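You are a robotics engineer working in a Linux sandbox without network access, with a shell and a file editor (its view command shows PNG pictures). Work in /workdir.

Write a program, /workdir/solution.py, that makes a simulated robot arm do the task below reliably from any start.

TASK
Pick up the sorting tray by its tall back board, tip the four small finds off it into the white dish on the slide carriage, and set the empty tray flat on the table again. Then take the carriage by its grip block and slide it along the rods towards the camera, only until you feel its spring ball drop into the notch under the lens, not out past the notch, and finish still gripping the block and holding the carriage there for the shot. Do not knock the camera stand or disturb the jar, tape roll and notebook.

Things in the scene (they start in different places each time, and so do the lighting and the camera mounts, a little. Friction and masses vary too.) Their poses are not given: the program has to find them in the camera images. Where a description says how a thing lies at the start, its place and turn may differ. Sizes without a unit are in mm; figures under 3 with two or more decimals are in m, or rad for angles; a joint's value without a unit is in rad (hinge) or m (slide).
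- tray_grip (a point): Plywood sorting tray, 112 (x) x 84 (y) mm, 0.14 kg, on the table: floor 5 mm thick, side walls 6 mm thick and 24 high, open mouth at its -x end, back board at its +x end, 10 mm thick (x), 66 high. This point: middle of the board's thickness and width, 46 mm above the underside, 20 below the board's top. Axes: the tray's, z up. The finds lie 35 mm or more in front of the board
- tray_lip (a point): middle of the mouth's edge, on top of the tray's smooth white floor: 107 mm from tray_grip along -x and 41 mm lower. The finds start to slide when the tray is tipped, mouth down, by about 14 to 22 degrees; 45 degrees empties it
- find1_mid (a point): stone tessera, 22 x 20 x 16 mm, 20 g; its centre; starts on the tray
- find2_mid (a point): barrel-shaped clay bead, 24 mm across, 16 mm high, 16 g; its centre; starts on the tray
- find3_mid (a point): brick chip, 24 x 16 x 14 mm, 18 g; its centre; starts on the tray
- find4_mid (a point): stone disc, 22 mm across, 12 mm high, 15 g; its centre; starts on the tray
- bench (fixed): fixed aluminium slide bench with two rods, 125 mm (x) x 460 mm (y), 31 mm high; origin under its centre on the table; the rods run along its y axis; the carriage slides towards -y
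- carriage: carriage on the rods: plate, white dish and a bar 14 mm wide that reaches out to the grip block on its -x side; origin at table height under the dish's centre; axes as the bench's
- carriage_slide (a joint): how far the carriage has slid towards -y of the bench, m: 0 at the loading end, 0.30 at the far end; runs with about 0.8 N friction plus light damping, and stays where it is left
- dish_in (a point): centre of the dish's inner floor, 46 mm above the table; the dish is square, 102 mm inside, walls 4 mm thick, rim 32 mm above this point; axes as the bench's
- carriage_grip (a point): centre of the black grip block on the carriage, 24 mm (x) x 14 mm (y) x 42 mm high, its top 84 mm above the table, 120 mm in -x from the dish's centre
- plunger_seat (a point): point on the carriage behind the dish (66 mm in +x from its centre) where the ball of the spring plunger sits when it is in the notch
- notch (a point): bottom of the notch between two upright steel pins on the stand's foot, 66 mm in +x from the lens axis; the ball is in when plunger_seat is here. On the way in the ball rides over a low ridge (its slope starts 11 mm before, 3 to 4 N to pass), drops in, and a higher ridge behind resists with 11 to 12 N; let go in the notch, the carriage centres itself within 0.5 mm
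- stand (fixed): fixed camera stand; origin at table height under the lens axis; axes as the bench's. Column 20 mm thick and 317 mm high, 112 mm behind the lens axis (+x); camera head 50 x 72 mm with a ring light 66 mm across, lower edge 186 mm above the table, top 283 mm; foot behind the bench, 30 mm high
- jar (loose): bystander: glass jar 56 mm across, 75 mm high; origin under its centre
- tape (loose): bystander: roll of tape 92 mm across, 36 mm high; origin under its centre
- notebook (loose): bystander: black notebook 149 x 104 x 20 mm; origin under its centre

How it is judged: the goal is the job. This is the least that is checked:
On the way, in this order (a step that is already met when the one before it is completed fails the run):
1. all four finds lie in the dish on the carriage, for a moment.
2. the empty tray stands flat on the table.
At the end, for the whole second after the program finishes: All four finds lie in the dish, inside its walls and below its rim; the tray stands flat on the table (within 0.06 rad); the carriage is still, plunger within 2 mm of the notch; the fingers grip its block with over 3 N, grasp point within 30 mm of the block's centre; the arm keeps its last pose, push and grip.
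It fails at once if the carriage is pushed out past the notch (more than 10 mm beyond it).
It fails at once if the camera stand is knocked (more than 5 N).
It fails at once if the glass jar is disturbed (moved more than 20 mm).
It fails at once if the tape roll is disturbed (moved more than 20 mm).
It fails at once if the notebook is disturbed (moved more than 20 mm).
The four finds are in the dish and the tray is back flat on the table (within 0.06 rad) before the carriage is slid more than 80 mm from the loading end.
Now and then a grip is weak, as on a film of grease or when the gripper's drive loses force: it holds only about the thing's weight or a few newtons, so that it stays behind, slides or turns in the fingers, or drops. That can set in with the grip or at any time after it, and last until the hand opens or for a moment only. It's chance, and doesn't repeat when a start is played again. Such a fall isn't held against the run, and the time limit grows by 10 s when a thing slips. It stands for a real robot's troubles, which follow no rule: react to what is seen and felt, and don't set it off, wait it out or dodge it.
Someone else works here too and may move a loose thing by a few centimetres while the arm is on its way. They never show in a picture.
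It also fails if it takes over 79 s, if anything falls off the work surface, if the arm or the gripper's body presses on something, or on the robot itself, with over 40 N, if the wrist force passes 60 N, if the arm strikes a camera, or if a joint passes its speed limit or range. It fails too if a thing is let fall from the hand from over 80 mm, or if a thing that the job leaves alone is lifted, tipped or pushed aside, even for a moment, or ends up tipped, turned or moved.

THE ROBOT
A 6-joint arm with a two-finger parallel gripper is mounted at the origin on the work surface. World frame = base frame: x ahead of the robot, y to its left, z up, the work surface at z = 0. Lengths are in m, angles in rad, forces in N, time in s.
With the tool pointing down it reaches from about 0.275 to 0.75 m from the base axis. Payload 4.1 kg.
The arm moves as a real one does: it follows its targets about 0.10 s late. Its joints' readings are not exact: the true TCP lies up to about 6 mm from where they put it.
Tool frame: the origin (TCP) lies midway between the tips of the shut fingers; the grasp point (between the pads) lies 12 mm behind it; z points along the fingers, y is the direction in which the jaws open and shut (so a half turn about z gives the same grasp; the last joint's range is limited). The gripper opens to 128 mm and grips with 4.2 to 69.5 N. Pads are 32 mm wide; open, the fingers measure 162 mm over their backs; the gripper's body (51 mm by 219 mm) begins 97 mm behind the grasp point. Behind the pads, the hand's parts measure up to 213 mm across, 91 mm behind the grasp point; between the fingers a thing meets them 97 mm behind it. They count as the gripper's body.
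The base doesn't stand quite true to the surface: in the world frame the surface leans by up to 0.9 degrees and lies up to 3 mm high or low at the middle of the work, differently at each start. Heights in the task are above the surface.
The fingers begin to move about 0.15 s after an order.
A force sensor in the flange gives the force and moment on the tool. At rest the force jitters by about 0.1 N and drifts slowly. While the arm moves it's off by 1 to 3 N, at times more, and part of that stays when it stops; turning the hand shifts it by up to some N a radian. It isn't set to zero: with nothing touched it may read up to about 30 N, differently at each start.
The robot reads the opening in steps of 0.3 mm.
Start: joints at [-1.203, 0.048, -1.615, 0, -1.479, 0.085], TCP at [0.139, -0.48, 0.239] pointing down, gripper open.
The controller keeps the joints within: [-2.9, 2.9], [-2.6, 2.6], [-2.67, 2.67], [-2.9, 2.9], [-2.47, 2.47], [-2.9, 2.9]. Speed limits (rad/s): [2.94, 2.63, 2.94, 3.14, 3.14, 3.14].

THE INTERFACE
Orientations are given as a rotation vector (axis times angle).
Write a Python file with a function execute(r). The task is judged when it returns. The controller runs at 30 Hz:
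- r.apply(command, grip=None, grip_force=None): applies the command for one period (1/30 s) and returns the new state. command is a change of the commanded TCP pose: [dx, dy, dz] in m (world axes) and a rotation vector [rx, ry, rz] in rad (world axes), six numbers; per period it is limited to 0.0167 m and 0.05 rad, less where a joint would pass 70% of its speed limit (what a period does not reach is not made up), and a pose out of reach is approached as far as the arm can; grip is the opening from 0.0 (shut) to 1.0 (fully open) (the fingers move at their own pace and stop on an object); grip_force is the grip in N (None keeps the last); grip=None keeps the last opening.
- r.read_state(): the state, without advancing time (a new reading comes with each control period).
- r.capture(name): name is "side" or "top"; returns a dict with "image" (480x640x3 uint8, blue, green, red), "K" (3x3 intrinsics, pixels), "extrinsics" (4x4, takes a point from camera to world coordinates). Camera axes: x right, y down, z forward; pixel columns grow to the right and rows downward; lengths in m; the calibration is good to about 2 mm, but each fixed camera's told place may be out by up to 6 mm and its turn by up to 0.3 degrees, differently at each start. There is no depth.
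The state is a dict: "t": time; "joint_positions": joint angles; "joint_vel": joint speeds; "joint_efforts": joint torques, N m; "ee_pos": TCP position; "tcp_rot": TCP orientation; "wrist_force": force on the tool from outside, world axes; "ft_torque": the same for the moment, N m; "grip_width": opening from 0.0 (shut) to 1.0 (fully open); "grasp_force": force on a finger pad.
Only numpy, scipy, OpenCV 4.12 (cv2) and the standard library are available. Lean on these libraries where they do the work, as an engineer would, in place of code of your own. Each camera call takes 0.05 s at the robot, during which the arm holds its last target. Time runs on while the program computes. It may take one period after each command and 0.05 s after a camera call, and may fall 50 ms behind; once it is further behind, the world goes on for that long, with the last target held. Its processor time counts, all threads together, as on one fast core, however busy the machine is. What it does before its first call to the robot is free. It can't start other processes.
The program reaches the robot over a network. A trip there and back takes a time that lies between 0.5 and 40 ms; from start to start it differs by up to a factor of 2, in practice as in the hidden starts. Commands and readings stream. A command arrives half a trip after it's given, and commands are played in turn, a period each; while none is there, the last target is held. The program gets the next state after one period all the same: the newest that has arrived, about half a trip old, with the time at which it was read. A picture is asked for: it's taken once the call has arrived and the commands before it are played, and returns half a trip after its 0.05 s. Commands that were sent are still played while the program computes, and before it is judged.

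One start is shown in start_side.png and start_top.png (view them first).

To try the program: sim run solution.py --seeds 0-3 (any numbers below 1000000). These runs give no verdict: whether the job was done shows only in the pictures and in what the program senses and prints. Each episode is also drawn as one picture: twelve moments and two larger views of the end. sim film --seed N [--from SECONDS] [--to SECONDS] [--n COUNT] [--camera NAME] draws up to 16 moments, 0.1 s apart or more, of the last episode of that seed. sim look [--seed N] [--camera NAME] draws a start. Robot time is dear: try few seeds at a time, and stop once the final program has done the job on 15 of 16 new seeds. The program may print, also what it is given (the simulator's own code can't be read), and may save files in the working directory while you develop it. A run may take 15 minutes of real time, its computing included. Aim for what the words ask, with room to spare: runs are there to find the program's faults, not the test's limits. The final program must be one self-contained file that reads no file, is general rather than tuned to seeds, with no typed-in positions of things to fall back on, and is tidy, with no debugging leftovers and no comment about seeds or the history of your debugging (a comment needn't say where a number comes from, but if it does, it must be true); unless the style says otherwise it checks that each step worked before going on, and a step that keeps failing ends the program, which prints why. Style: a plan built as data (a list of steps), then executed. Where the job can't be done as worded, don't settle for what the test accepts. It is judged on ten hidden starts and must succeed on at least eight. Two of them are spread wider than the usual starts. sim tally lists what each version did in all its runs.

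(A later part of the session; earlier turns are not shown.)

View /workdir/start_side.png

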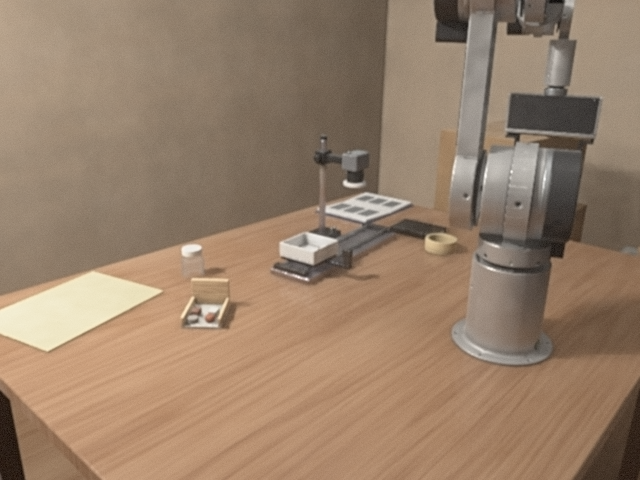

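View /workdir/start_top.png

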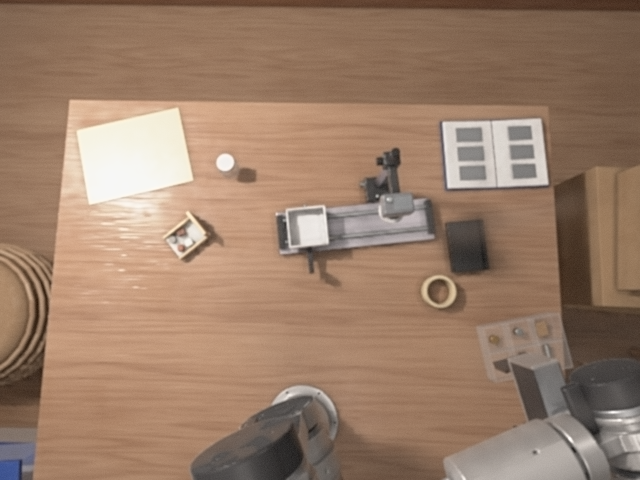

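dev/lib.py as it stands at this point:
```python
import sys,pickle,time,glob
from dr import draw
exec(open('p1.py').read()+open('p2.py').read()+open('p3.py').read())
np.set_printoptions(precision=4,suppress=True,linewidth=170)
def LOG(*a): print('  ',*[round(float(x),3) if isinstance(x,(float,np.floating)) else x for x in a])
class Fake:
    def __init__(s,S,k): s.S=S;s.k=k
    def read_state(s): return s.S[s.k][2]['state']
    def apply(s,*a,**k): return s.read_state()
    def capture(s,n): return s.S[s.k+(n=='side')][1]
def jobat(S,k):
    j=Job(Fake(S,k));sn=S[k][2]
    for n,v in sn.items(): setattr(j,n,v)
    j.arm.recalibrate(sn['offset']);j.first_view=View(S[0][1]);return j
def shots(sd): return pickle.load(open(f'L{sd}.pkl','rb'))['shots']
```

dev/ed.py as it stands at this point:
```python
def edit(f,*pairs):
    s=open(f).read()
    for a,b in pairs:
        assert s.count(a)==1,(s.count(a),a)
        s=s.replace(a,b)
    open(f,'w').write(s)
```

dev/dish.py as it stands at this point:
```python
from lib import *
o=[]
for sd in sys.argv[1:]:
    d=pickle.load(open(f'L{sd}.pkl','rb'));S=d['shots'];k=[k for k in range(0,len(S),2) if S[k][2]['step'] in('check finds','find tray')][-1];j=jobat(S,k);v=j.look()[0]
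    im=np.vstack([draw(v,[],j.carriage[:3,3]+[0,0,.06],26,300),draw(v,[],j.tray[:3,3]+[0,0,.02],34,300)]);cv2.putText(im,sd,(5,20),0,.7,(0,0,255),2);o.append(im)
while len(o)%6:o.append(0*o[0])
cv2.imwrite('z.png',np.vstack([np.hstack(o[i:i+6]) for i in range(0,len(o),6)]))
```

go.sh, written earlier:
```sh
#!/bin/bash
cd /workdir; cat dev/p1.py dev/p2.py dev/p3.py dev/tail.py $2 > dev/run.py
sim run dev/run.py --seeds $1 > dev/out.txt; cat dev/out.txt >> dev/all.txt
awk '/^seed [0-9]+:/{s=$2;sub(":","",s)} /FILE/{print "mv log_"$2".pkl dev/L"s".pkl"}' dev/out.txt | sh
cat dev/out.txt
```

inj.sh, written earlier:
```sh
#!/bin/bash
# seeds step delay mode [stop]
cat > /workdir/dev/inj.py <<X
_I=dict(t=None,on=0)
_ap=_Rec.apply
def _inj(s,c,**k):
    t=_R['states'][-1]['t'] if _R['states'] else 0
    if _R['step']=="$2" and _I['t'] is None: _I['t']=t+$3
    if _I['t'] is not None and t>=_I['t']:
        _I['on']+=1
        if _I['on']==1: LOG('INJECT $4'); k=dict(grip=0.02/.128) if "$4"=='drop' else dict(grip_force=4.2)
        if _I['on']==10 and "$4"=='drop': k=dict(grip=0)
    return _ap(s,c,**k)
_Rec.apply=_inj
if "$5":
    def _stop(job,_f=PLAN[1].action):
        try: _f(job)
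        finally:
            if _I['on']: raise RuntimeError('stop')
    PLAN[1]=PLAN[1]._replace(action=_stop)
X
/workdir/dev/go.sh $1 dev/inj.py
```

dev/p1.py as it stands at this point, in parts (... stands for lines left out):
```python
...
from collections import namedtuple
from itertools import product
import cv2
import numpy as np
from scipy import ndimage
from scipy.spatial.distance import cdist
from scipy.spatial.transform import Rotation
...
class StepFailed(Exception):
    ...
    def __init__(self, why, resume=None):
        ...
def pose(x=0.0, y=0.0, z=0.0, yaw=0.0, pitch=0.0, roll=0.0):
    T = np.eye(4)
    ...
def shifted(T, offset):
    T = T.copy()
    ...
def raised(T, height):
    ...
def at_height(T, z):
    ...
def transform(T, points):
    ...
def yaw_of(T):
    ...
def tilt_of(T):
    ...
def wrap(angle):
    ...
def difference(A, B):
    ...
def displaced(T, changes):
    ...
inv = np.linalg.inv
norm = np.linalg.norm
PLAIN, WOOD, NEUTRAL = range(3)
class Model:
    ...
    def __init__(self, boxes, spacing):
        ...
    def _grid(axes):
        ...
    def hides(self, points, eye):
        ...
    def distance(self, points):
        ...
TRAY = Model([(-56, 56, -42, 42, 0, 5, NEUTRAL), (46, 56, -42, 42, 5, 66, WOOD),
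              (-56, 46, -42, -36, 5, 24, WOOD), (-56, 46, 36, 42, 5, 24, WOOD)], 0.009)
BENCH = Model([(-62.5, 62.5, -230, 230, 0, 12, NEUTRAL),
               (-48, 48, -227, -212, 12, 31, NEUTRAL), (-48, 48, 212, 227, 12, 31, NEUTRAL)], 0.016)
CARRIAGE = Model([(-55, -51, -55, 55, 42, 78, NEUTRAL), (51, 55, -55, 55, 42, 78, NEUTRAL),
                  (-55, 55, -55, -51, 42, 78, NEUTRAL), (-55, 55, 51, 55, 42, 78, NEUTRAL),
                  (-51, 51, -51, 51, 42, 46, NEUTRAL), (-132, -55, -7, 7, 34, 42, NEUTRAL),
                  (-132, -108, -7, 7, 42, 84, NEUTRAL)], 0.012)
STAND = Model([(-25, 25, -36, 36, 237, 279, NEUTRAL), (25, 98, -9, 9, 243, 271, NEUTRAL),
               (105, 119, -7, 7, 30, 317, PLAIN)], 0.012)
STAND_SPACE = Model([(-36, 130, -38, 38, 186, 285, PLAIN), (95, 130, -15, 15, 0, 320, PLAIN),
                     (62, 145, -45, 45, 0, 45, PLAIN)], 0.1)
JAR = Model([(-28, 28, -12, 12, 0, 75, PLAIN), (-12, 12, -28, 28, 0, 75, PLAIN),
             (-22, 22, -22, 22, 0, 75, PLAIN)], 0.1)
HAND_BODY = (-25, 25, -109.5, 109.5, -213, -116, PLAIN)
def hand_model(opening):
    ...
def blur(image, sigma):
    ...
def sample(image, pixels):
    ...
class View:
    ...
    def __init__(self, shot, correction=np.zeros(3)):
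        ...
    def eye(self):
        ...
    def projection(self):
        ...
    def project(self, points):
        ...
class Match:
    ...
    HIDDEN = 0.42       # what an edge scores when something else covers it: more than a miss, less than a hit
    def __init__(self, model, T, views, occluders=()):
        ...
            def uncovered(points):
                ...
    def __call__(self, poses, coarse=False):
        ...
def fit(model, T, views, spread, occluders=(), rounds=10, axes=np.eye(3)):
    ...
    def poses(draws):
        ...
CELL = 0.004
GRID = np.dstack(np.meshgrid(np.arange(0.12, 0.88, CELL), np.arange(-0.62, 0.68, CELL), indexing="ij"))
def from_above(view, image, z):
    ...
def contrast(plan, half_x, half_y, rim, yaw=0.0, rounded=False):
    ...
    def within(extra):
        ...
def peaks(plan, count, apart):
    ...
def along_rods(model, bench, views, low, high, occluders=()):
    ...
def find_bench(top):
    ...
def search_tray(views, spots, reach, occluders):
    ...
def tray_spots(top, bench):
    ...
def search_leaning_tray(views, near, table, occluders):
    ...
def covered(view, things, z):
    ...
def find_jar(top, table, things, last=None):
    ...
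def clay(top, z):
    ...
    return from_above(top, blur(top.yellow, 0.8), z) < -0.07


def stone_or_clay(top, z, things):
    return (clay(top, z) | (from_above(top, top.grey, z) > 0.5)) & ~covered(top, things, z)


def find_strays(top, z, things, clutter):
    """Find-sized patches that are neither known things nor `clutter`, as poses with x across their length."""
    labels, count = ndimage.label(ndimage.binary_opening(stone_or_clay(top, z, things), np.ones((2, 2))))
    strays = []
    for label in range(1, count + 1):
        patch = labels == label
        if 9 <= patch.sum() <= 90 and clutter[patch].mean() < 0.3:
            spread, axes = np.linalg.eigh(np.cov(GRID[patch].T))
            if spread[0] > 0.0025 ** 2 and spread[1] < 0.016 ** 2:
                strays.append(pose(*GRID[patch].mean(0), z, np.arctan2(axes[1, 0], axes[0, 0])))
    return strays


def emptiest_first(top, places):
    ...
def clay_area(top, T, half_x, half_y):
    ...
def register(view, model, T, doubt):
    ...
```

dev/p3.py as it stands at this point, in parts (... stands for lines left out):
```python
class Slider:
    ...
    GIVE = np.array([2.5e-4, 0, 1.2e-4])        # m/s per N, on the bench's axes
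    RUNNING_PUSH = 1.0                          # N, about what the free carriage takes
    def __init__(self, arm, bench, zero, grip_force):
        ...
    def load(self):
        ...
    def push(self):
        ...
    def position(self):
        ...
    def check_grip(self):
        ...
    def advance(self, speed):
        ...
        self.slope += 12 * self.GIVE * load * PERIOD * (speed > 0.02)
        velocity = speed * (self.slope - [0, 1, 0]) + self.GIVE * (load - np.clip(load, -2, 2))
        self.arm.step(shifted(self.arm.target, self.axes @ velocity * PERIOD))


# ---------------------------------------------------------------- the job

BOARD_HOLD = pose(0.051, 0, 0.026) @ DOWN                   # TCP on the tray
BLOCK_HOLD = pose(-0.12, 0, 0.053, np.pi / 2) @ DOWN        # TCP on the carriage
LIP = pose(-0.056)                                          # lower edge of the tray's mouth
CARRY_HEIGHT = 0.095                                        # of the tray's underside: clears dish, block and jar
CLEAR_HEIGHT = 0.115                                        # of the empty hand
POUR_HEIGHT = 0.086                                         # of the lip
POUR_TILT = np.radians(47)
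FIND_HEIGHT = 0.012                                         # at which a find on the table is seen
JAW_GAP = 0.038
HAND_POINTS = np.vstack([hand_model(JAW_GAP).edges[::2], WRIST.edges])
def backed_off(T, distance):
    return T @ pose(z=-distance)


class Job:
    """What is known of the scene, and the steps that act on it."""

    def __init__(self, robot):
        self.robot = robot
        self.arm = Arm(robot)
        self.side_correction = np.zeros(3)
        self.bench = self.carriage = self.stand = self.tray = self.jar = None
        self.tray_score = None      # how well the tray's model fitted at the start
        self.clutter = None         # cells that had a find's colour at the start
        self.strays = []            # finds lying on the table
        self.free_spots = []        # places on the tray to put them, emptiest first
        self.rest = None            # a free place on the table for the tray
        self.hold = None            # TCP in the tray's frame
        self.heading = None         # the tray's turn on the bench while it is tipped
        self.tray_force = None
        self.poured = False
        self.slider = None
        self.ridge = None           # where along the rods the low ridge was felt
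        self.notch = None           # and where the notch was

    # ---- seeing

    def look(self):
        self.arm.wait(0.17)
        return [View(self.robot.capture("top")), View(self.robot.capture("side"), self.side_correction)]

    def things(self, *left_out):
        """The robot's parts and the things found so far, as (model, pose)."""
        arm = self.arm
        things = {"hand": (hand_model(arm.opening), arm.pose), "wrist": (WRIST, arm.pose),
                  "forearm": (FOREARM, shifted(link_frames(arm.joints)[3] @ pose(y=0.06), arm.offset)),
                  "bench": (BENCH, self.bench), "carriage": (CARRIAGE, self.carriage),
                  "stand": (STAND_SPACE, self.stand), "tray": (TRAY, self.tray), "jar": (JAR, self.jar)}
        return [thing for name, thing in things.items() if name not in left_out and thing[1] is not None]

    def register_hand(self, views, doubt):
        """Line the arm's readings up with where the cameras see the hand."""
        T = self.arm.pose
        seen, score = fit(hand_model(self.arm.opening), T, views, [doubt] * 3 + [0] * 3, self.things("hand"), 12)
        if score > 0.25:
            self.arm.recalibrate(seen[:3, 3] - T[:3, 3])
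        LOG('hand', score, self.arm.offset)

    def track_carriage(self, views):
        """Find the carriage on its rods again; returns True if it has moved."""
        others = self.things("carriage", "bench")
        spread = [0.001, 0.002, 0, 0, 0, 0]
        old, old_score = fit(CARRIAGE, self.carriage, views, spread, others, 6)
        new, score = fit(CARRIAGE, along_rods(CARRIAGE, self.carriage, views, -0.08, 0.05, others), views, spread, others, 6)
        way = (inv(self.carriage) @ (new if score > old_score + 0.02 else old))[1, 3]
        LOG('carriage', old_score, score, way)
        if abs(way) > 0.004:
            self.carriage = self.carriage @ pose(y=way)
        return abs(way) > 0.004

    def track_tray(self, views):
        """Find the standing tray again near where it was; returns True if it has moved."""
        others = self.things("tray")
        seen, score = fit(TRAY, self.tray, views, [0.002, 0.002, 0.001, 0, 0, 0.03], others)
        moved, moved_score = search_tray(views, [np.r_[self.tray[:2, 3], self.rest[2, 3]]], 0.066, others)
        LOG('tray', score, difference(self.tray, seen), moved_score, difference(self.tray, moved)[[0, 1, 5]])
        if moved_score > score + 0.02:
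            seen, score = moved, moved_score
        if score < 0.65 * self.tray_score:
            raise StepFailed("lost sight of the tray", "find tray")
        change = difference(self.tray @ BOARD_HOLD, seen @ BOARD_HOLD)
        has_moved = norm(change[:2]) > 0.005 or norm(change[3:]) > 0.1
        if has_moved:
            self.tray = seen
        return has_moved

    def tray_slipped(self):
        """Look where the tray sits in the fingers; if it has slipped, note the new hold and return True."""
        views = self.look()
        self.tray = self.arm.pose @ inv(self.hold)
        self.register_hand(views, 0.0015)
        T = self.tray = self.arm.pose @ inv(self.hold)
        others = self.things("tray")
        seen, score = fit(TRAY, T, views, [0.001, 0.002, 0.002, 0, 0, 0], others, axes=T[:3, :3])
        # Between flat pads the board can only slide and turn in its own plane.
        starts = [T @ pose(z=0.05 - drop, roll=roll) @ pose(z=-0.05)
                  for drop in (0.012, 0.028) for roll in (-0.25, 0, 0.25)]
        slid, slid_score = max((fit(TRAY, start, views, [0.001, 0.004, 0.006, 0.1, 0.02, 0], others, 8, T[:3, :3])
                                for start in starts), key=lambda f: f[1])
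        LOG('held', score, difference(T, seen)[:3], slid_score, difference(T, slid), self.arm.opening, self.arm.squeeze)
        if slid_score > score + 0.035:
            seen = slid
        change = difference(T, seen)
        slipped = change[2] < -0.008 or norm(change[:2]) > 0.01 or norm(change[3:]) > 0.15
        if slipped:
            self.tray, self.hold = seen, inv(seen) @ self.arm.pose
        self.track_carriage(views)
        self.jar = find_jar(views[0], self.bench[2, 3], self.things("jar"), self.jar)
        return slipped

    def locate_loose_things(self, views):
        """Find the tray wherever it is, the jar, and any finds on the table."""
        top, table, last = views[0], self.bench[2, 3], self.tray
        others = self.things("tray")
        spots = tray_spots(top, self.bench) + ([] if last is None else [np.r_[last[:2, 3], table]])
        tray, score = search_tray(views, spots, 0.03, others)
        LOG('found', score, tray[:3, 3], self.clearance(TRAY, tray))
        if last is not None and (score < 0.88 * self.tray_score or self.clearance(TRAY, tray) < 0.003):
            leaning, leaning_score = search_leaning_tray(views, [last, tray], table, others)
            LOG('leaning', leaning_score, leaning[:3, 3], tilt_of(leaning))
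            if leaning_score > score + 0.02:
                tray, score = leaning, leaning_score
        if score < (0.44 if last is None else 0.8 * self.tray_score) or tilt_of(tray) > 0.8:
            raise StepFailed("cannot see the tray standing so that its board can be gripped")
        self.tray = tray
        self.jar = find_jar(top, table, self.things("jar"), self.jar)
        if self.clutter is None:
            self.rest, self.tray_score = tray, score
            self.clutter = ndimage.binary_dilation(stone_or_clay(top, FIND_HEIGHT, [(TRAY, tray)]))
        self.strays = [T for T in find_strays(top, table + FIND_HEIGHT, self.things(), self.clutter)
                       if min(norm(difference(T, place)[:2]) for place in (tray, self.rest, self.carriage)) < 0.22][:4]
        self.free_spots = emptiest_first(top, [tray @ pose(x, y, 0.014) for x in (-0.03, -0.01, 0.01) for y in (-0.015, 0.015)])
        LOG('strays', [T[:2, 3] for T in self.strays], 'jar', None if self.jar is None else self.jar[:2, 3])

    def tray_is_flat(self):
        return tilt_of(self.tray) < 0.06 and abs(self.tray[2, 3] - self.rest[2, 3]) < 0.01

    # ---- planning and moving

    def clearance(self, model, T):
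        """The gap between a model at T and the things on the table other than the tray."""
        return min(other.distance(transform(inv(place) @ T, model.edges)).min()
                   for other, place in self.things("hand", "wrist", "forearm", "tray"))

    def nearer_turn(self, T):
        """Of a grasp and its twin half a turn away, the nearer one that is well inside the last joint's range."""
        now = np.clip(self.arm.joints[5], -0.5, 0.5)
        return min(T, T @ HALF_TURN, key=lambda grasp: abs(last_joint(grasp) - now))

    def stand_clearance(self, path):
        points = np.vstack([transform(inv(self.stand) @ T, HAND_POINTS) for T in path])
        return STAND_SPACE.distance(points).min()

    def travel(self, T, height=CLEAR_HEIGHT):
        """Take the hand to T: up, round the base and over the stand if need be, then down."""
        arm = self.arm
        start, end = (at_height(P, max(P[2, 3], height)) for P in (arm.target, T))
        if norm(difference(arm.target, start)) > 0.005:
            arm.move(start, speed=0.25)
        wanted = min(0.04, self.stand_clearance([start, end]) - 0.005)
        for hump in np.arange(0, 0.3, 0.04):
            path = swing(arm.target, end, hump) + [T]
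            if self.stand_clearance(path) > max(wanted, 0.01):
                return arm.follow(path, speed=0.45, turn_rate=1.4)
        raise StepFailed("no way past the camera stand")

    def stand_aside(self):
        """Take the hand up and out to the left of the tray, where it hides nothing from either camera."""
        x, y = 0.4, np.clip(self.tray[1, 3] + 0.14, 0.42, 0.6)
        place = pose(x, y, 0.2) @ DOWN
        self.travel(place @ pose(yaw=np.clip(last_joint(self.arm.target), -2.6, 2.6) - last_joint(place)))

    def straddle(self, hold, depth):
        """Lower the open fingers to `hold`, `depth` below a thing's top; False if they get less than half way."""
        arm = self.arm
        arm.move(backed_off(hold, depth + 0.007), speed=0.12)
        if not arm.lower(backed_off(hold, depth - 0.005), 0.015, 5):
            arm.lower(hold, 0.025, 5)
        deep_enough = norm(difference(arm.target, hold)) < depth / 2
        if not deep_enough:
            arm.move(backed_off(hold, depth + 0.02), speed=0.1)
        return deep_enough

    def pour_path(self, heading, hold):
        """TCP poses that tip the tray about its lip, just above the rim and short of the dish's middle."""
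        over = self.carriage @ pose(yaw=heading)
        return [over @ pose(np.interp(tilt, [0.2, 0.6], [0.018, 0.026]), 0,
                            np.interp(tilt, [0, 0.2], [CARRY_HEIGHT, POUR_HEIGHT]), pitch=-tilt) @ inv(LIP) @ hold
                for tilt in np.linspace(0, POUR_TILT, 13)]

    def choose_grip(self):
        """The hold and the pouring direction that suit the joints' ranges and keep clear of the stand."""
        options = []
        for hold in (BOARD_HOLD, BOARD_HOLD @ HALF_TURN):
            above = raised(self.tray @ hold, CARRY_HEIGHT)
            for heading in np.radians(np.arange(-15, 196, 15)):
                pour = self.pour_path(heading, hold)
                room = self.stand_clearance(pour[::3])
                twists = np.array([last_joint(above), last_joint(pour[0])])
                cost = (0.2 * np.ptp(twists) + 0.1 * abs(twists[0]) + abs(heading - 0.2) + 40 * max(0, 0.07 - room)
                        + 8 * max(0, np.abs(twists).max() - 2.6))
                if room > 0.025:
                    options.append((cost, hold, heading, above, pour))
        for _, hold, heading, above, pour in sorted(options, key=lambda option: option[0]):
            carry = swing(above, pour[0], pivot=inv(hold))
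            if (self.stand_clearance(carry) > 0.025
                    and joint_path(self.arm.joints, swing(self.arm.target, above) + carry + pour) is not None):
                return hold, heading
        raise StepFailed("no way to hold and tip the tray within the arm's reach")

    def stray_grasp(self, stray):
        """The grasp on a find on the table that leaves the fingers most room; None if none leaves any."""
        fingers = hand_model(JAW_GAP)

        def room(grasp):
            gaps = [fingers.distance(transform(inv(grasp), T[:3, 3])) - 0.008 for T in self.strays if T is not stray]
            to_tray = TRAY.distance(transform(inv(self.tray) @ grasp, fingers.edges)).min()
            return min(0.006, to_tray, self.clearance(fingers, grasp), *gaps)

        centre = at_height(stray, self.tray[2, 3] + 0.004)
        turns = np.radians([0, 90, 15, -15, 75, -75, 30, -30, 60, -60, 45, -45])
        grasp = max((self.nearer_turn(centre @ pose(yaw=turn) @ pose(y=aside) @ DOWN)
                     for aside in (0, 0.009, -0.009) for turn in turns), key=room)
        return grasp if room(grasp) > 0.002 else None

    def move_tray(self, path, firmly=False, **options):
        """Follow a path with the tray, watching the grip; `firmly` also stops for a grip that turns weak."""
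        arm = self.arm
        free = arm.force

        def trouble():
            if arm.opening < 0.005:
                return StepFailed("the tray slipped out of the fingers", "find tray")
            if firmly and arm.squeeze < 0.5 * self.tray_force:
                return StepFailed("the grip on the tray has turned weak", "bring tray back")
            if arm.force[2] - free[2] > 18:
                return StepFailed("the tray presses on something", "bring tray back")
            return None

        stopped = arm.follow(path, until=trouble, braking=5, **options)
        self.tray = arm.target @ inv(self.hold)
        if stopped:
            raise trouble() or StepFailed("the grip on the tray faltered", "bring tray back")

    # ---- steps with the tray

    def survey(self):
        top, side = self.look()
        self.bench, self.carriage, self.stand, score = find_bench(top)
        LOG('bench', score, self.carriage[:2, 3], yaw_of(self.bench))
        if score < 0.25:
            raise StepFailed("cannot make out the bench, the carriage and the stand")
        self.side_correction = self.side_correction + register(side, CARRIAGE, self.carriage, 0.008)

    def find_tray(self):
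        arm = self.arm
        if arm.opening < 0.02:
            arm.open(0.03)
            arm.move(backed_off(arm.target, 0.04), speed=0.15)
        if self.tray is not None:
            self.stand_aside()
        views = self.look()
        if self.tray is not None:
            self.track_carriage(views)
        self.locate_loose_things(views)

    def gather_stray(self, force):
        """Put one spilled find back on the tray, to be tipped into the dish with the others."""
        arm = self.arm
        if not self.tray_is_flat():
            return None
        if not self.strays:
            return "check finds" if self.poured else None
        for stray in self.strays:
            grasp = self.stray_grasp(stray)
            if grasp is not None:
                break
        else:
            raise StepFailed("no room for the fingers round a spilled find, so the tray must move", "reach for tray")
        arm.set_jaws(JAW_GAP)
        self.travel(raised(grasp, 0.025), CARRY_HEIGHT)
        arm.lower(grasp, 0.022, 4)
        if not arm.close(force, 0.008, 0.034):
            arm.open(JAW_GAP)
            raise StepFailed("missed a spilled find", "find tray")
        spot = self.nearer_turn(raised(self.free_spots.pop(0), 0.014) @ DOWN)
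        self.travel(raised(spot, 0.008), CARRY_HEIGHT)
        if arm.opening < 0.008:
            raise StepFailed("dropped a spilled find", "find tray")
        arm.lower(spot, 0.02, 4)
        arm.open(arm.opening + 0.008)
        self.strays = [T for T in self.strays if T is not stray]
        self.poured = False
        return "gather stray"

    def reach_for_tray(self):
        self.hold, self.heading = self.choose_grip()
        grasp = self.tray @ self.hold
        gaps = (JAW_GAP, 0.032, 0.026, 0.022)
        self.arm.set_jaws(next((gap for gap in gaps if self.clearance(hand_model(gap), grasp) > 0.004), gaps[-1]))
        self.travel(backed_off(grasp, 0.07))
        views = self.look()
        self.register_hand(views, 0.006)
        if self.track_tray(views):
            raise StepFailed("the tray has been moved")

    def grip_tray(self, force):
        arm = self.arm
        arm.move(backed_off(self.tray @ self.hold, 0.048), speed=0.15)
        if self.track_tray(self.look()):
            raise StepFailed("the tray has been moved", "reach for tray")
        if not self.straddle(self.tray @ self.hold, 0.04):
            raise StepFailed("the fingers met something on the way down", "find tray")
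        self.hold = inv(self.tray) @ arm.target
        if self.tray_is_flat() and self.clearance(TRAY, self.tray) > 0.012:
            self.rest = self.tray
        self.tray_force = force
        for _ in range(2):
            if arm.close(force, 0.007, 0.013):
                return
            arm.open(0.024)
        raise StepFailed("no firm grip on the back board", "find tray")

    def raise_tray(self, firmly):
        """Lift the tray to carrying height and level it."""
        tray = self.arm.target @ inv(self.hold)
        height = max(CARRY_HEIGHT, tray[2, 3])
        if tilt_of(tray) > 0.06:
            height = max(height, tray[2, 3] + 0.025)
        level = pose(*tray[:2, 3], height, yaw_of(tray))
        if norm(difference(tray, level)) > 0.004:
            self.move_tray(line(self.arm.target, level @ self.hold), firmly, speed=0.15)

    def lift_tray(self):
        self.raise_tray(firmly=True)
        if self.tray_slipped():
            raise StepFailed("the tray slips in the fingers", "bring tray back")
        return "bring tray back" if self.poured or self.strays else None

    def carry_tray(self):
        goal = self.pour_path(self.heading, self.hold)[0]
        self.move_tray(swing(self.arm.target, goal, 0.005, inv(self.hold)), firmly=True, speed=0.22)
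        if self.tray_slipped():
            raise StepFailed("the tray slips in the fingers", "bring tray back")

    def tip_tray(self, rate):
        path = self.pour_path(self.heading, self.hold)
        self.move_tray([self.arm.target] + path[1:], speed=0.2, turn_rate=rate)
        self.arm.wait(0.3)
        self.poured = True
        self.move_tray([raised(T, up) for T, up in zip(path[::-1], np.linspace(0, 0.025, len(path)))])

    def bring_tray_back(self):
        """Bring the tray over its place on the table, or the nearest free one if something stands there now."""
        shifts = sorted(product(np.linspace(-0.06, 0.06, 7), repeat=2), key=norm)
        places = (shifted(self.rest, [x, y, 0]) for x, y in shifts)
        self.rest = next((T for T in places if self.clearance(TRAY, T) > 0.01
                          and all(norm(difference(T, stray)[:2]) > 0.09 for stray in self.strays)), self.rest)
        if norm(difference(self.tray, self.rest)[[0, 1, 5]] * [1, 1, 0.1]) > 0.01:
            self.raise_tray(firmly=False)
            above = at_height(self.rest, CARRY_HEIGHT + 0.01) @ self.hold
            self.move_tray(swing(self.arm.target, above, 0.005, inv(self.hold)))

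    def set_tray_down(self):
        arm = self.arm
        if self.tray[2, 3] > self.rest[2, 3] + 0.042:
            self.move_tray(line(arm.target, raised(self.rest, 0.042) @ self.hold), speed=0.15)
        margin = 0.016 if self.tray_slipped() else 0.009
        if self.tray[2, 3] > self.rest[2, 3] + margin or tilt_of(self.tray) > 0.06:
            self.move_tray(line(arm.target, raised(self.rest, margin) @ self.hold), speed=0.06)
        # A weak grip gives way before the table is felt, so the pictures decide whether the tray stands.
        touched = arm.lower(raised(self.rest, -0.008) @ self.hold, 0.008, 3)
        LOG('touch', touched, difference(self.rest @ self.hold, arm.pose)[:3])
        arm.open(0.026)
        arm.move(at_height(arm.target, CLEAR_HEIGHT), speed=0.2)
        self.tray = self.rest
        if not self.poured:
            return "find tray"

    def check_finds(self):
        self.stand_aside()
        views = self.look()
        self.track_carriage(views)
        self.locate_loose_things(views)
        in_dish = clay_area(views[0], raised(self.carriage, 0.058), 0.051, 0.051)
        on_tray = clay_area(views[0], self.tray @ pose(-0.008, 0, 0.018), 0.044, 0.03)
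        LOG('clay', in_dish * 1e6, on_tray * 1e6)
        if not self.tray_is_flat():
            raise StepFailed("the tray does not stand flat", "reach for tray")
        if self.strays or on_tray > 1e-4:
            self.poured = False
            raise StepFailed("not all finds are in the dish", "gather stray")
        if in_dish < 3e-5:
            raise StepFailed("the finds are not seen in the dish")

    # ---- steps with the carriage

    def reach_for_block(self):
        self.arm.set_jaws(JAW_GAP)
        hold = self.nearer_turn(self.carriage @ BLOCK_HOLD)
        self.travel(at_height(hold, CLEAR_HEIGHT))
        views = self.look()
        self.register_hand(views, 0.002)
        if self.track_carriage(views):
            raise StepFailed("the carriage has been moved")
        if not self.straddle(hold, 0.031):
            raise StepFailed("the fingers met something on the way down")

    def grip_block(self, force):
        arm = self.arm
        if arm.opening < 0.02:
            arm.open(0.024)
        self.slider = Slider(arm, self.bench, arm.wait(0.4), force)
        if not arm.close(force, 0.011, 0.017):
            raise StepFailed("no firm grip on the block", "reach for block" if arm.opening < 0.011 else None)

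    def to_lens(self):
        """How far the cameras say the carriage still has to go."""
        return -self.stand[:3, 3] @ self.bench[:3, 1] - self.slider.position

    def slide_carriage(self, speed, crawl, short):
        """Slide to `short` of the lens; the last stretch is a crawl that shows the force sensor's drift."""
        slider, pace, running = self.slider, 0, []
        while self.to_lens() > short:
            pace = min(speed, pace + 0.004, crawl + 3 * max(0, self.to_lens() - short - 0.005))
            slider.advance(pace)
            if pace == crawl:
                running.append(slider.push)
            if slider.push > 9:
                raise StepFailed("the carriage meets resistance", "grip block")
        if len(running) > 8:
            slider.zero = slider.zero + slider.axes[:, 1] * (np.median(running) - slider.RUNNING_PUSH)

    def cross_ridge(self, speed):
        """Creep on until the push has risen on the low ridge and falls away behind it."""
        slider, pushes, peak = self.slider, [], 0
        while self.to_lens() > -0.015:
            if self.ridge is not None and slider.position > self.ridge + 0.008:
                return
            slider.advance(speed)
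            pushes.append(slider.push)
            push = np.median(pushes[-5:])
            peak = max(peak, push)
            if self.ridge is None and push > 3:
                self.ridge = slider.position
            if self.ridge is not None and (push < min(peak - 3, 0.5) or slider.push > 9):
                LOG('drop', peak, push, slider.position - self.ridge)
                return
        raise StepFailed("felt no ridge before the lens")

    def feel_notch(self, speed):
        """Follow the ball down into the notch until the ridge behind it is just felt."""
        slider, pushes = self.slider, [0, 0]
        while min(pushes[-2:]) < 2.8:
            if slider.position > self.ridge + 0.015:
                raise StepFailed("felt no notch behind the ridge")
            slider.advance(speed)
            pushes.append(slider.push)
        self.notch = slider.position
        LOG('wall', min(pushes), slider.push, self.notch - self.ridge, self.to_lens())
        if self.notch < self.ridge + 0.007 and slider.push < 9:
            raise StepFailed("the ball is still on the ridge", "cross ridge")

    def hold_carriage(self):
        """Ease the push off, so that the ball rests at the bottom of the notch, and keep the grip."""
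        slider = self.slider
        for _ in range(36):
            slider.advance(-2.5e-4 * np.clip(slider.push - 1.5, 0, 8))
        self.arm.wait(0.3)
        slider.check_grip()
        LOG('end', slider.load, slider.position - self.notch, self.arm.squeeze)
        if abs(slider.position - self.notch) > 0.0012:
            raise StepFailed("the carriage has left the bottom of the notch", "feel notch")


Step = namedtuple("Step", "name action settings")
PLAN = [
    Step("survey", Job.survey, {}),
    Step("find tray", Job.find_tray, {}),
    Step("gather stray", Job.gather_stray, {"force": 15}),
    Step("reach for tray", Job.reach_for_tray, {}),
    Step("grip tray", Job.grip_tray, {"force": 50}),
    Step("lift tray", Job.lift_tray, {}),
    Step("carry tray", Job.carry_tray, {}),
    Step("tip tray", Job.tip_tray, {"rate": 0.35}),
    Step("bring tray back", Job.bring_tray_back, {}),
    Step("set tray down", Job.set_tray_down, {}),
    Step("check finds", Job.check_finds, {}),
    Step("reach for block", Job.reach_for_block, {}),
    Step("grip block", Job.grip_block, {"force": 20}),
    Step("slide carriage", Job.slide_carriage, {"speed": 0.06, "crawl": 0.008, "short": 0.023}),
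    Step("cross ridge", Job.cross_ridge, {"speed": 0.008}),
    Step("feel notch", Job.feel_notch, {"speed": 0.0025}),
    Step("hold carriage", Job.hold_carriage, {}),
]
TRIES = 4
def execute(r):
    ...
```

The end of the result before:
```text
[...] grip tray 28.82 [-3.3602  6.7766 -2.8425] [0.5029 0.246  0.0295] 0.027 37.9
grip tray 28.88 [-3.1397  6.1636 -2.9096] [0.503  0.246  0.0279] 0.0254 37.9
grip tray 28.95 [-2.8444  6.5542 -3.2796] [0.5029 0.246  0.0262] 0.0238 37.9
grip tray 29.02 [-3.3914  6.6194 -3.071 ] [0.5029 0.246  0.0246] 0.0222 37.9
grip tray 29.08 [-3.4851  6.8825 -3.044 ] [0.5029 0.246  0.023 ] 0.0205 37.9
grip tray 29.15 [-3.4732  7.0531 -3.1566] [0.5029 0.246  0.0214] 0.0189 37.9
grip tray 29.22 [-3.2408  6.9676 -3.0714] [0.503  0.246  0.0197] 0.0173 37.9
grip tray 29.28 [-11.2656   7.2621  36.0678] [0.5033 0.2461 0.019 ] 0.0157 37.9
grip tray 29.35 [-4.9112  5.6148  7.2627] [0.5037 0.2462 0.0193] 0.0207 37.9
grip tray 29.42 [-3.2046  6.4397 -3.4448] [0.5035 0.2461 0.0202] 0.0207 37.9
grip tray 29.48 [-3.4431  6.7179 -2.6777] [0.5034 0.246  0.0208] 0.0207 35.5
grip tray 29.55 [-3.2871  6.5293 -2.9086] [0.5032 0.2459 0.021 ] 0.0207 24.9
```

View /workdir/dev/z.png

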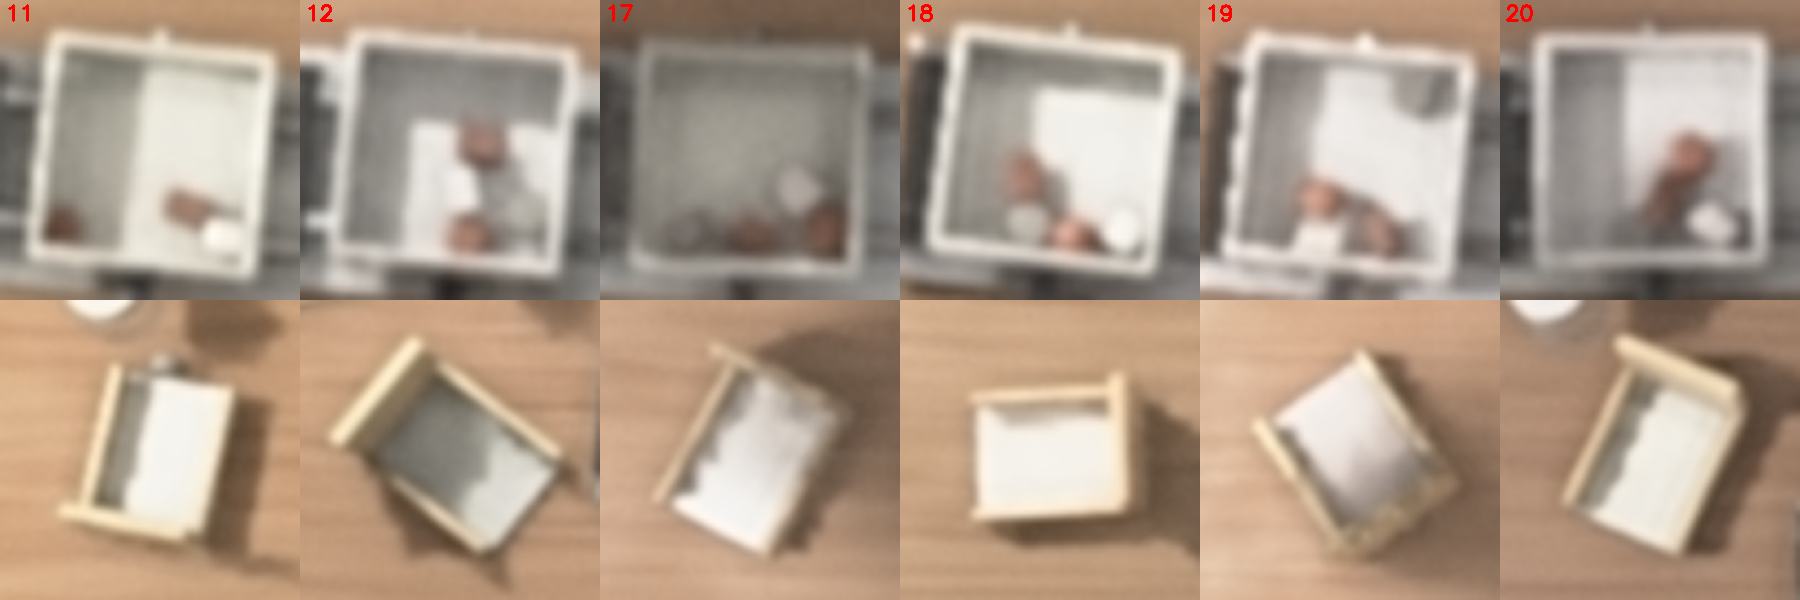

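```bash
cd /workdir/dev
cat > t6.py <<'E'
from lib import *
import lib
lib.LOG=lambda *a:0
o=[]
for sd in sys.argv[1:]:
    S=shots(sd)
    for k in range(4,len(S)-2,2):
        if S[k][2]['step'] not in('find tray','check finds'):continue
        j=jobat(S,k);j.tray=S[k+2][2]['tray'];top=j.look()[0]
        m=stone_or_clay(top,.012,j.things());lab,n=ndimage.label(ndimage.binary_opening(m,np.ones((2,2))))
        print(sd,k,[T[:2,3] for T in find_strays(top,.012,j.things(),j.clutter)],[(int((lab==l).sum()),GRID[lab==l].mean(0).round(2).tolist()) for l in range(1,n+1) if j.clutter[lab==l].mean()<.3])
        if sd=='11':
            c=((j.tray[:2,3]-GRID[0,0])/CELL).astype(int);sl=np.s_[c[0]-30:c[0]+30,c[1]-30:c[1]+30]
            o.append(cv2.resize(np.hstack([from_above(top,top.image,.012)[sl].astype(np.uint8)]+[cv2.cvtColor((255*a[sl]).astype(np.uint8),8) for a in(from_above(top,top.grey,.012),m+.3*covered(top,j.things(),.012))]),None,fx=7,fy=7,interpolation=0))
if o:cv2.imwrite('z.png',np.vstack(o))
E
python3 t6.py 11 12 15 17 18 19 20
```

View /workdir/dev/z.png

```text
11 10 [array([0.6017, 0.4069])] [(29, [0.6, 0.41]), (8, [0.61, 0.23])]
11 22 [] [(6, [0.61, 0.23])]
12 14 [] []
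15 14 [] []
17 12 [] [(8, [0.27, 0.63])]
17 24 [] [(6, [0.27, 0.64])]
18 14 [] []
19 14 [] [(4, [0.38, 0.52]), (4, [0.4, 0.51]), (6, [0.42, 0.59])]
20 8 [] []
20 18 [] []
20 20 [] []
```

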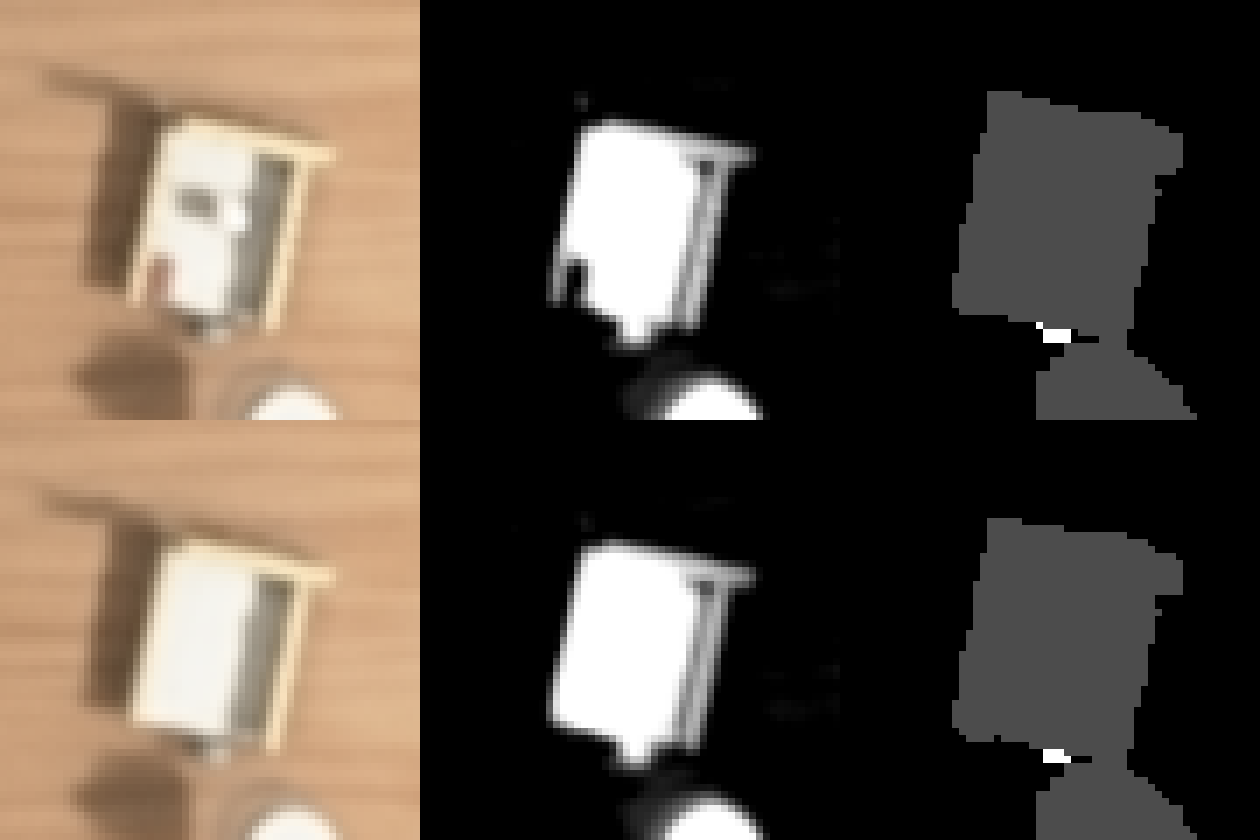

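```bash
cd /workdir/dev
python3 - <<'E'
from ed import edit
edit('p1.py',("def find_strays(top, z, things, clutter):","def find_strays(top, z, things, clutter, tray):"),
("""        if 9 <= patch.sum() <= 90 and clutter[patch].mean() < 0.3:
            spread, axes = np.linalg.eigh(np.cov(GRID[patch].T))
            if spread[0] > 0.0025 ** 2 and spread[1] < 0.016 ** 2:
                strays.append(pose(*GRID[patch].mean(0), z, np.arctan2(axes[1, 0], axes[0, 0])))
""","""        if patch.sum() > 90 or clutter[patch].mean() > 0.3:
            continue
        spread, axes = np.linalg.eigh(np.cov(GRID[patch].T))
        T = pose(*GRID[patch].mean(0), z, np.arctan2(axes[1, 0], axes[0, 0]))
        # Of a find that lies against the tray's mouth, only a sliver shows.
        at_mouth = np.all(np.abs((inv(tray) @ T)[:2, 3] - [-0.07, 0]) < [0.008, 0.036])
        if (at_mouth or spread[0] > 0.003 ** 2) and spread[1] < 0.016 ** 2:
            strays.append(T)
"""))
edit('p3.py',("self.things(), self.clutter)","self.things(), self.clutter, tray)"),
("""        self.free_spots = emptiest_first(top, [tray @ pose(x, y, 0.014) for x in (-0.03, -0.01, 0.01) for y in (-0.015, 0.015)])""",
"""        floor = product((-0.032, -0.014, 0.004), (-0.016, 0.016))
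        self.free_spots = emptiest_first(top, [tray @ pose(x, y, 0.014) for x, y in floor])"""),
("(0, 0.009, -0.009)","(0, 0.007, -0.007, 0.012, -0.012)"),
("""        arm.lower(grasp, 0.022, 4)
        if not arm.close(force, 0.008, 0.034):
""","""        blocked = arm.lower(grasp, 0.018, 4)
        if not arm.close(force, 0.008, 0.034):
            if not blocked and arm.opening < 0.003:
                self.clutter |= norm(GRID - stray[:2, 3], axis=-1) < 0.01       # nothing solid is there
"""),
("""0.014) @ DOWN)
""","""0.014) @ DOWN) @ pose(-(inv(grasp) @ stray)[0, 3])
"""),
("""        if self.strays or on_tray > 1e-4:
            self.poured = False
""","""        self.poured = on_tray < 1e-4
        if self.strays or not self.poured:
"""),
("for _ in range(2):","for _ in range(3):"),
("arm.lower(hold, 0.025, 5)","arm.lower(hold, 0.02, 5)"),
("pose(0.051, 0, 0.026)","pose(0.051, 0, 0.028)"),("self.hold, 0.04):","self.hold, 0.038):"),("self.hold, 0.048)","self.hold, 0.046)"),
("(score < 0.88 * self.tray_score or","(score < 0.85 * self.tray_score or"),
("if score < (0.44 if last is None else 0.8 * self.tray_score) or","if score < (0.42 if last is None else min(0.47, 0.8 * self.tray_score)) or"),
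)
E
sed -i 's/j.clutter)\]/j.clutter,j.tray)]/' t6.py; python3 t6.py 11 12 15 17 18 19 20
cat > mv.py <<'E'
def _sp(job,_f=PLAN[1].action,_n=[0]):
    _f(job);_n[0]+=1
    if _n[0]==1: job.tray=job.rest=shifted(job.tray,[.025,.03,0])@pose(yaw=.25);LOG('INJECT moved')
PLAN[1]=PLAN[1]._replace(action=_sp)
E
F='hand |carriage 0| > |bench|drawn|FILE|1 run|printed'
(./go.sh 15 dev/mv.py; ./inj.sh 21 "lift tray" 0.3 drop; ./inj.sh 22 "tip tray" 2.2 drop; ./inj.sh 23 "carry tray" 0.2 drop) | grep -Ev "$F"; python3 dish.py 15 21 22 23
```

View /workdir/dev/z.png

```text
11 10 [array([0.6017, 0.4069]), array([0.614, 0.234])] [(29, [0.6, 0.41]), (8, [0.61, 0.23])]
11 22 [array([0.614, 0.232])] [(6, [0.61, 0.23])]
12 14 [] []
15 14 [] []
17 12 [] [(8, [0.27, 0.63])]
17 24 [] [(6, [0.27, 0.64])]
18 14 [] []
19 14 [] [(4, [0.38, 0.52]), (4, [0.4, 0.51]), (6, [0.42, 0.59])]
20 8 [] []
20 18 [] []
20 20 [] []
seed 15: ran (46.44 s, 2.18 s of it while the program computed)
  peaks (forces smoothed over 0.04 s; joint_speed as a share of its limit): {'wrist_N': 13.92, 'joint_speed': 0.51}
       0.6 found 0.5386 [ 0.4923  0.2283 -0.0019] 0.0566
       0.6 strays [] jar [0.744 0.2  ]
       0.6 INJECT moved
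       4.5 tray 0.2346 [-0.0002 -0.0022 -0.      0.      0.      0.0404] 0.5303 [-0.0263 -0.0322 -0.2929]
    reach for tray: the tray has been moved; going on from 'reach for tray'
       6.8 tray 0.4519 [-0.0007  0.0001 -0.0005  0.      0.      0.0062] 0.454 [-0.0004 -0.0001  0.0068]
       7.8 tray 0.434 [-0.002  -0.0019  0.0006  0.      0.      0.0151] 0.4335 [-0.0034 -0.002   0.027 ]
       13.2 held 0.4757 [-0.0026 -0.0011  0.0002] 0.4988 [-0.0028 -0.0011  0.0013  0.0081 -0.0255  0.001 ] 0.0098 49.9512
       15.6 held 0.4583 [-0.0007  0.0025 -0.0015] 0.4767 [-0.001   0.006   0.0019  0.1307  0.027  -0.0011] 0.0098 49.9503
       23.3 held 0.5061 [-0.002  -0.0012  0.0021] 0.5343 [-0.0018 -0.001   0.0053  0.0142 -0.0738  0.    ] 0.0098 50.0003
       25.9 touch True [ 0.0002 -0.0005  0.0001]
       28.7 found 0.5915 [0.4882 0.2237 0.0006] 0.0516
       28.7 strays [] jar [0.744 0.2  ]
       28.7 clay 880.0 0.0
       42.4 drop 5.5854 0.2391 0.0076
       43.6 wall -1.9237 3.8886 0.0108 0.0035
       45.1 end [ 2.3396 -1.2482 -0.6028] -0.0001 19.9992
    Done: the carriage is held in the notch.
seed 21: ran (55.02 s, 2.99 s of it while the program computed)
  peaks (forces smoothed over 0.04 s; joint_speed as a share of its limit): {'wrist_N': 7.56, 'joint_speed': 0.5}
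       0.6 found 0.6266 [ 0.5831  0.2293 -0.0012] 0.0957
       0.6 strays [] jar [0.728 0.244]
       4.5 tray 0.5578 [-0.0003 -0.0002  0.0002  0.      0.     -0.0049] 0.5578 [-0.0003 -0.0001 -0.0068]
       5.7 tray 0.5209 [-0.0001  0.0002 -0.      0.      0.      0.0052] 0.5308 [-0.0009 -0.0012 -0.0014]
       10.1 INJECT drop
    lift tray: the grip on the tray has turned weak; going on from 'bring tray back'
    set tray down: the tray slipped out of the fingers; going on from 'find tray'
       13.6 found 0.6343 [ 0.584   0.231  -0.0008] 0.0556
       13.6 strays [] jar [0.728 0.244]
       16.0 tray 0.5438 [-0.0004 -0.0006 -0.      0.      0.     -0.0039] 0.5435 [-0.0004 -0.0006 -0.0037]
       17.1 tray 0.5212 [-0.0001 -0.0005 -0.0001  0.      0.      0.0043] 0.5289 [-0.0008 -0.001   0.0197]
       22.5 held 0.5543 [-0.0004  0.0002 -0.0048] 0.5595 [-0.0001  0.     -0.0053  0.0017  0.0032  0.    ] 0.0098 49.8101
       24.8 held 0.5426 [-0.0001 -0.0002  0.0006] 0.5418 [ 0.     -0.0019 -0.0017 -0.0394 -0.0104  0.    ] 0.0098 49.8097
       32.1 held 0.6022 [ 0.0006 -0.0005 -0.0033] 0.6042 [ 0.0011 -0.0008 -0.0036 -0.0056 -0.0089  0.    ] 0.0098 50.0002
       34.6 touch True [0.0001 0.0001 0.0009]
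       37.6 found 0.674 [ 0.5855  0.2313 -0.0005] 0.0531
       37.6 strays [] jar [0.728 0.244]
       37.6 clay 400.0 0.0
       51.2 drop 6.2012 0.1311 0.0082
       52.2 wall -2.1136 3.4408 0.0107 -0.0023
       53.7 end [ 2.3161  1.2137 -3.4715] -0.0 20.0024
    Done: the carriage is held in the notch.
seed 22: ran (24.07 s, 3.47 s of it while the program computed)
  peaks (forces smoothed over 0.04 s; joint_speed as a share of its limit): {'wrist_N': 2.95, 'joint_speed': 0.32}
       0.6 found 0.6572 [0.4277 0.3617 0.0008] 0.1957
       0.6 strays [] jar [0.688 0.24 ]
       4.8 tray 0.6156 [-0.0001  0.     -0.      0.      0.      0.0009] 0.617 [-0.0045  0.0017 -0.0117]
       6.0 tray 0.6079 [-0.0002  0.0001  0.0001  0.      0.      0.0022] 0.614 [-0.0048  0.0019 -0.0047]
       11.3 held 0.6328 [-0.0049  0.0008  0.0018] 0.6329 [-0.0052  0.0008  0.0015 -0.0167 -0.0024 -0.    ] 0.0098 49.988
       14.2 held 0.6311 [-0.0019  0.0057  0.0015] 0.6395 [-0.0024  0.0071  0.0019  0.0129 -0.0001  0.0005] 0.0098 49.9868
       16.5 INJECT drop
    tip tray: the tray slipped out of the fingers; going on from 'find tray'
       20.4 found 0.471 [ 0.3462 -0.3801  0.0051] 0.167
       20.4 leaning 0.4956 [ 0.3435 -0.3809  0.0027] 0.157
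       20.4 strays [] jar [0.688 0.24 ]
    reach for tray: no way to hold and tip the tray within the arm's reach; going on from 'reach for tray'
    reach for tray: no way to hold and tip the tray within the arm's reach; going on from 'reach for tray'
    reach for tray: no way to hold and tip the tray within the arm's reach; going on from 'reach for tray'
    Giving up: 'reach for tray' failed 4 times: no way to hold and tip the tray within the arm's reach
seed 23: ran (57.5 s, 3.09 s of it while the program computed)
  peaks (forces smoothed over 0.04 s; joint_speed as a share of its limit): {'wrist_N': 13.09, 'joint_speed': 0.53}
       0.6 found 0.6749 [ 0.5404  0.3681 -0.0022] 0.0355
       0.6 strays [] jar [0.716 0.24 ]
       4.8 tray 0.6371 [-0.0002  0.      0.0003  0.      0.      0.0002] 0.6371 [-0.0002  0.0001  0.0004]
       5.9 tray 0.5952 [-0.0002 -0.      0.0001  0.      0.      0.0004] 0.5951 [-0.0002 -0.0003 -0.0046]
       12.5 held 0.5238 [0.0004 0.     0.0009] 0.5275 [ 0.0041  0.0021  0.0012  0.0389 -0.0821  0.0001] 0.0098 49.9586
       12.8 INJECT drop
    carry tray: the grip on the tray has turned weak; going on from 'bring tray back'
    bring tray back: the tray slipped out of the fingers; going on from 'find tray'
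       16.2 found 0.6847 [ 0.5471  0.3565 -0.0002] 0.0231
       16.2 strays [] jar [0.716 0.24 ]
       18.5 tray 0.5946 [-0.0002  0.0003 -0.0004  0.      0.     -0.0002] 0.5949 [0.0001 0.0003 0.0029]
       19.7 tray 0.5813 [-0.0002  0.0002 -0.0005  0.      0.     -0.0005] 0.5825 [0.     0.0004 0.0034]
       25.1 held 0.5174 [ 0.0011  0.0007 -0.0003] 0.5245 [ 0.0056  0.0034 -0.0011  0.0433 -0.0855  0.0008] 0.0098 49.9665
       26.9 held 0.5735 [-0.0005  0.0008  0.0011] 0.5747 [-0.0005  0.0002  0.0007 -0.0226 -0.0035  0.    ] 0.0098 49.9652
       34.6 held 0.5905 [ 0.001   0.0009 -0.0011] 0.6126 [ 0.0024  0.0014 -0.0019  0.0225 -0.0455  0.0005] 0.0098 49.9996
       37.2 touch True [ 0.0001 -0.0001  0.0001]
       40.1 found 0.727 [ 0.5474  0.3573 -0.0015] 0.0239
       40.1 strays [] jar [0.716 0.24 ]
       40.1 clay 624.0 0.0
       53.6 drop 5.5636 0.0579 0.008
       54.7 wall -1.9062 3.9483 0.0107 -0.0004
       56.2 end [-0.0724 -0.521  -2.0334] -0.0001 20.0013
    Done: the carriage is held in the notch.
```

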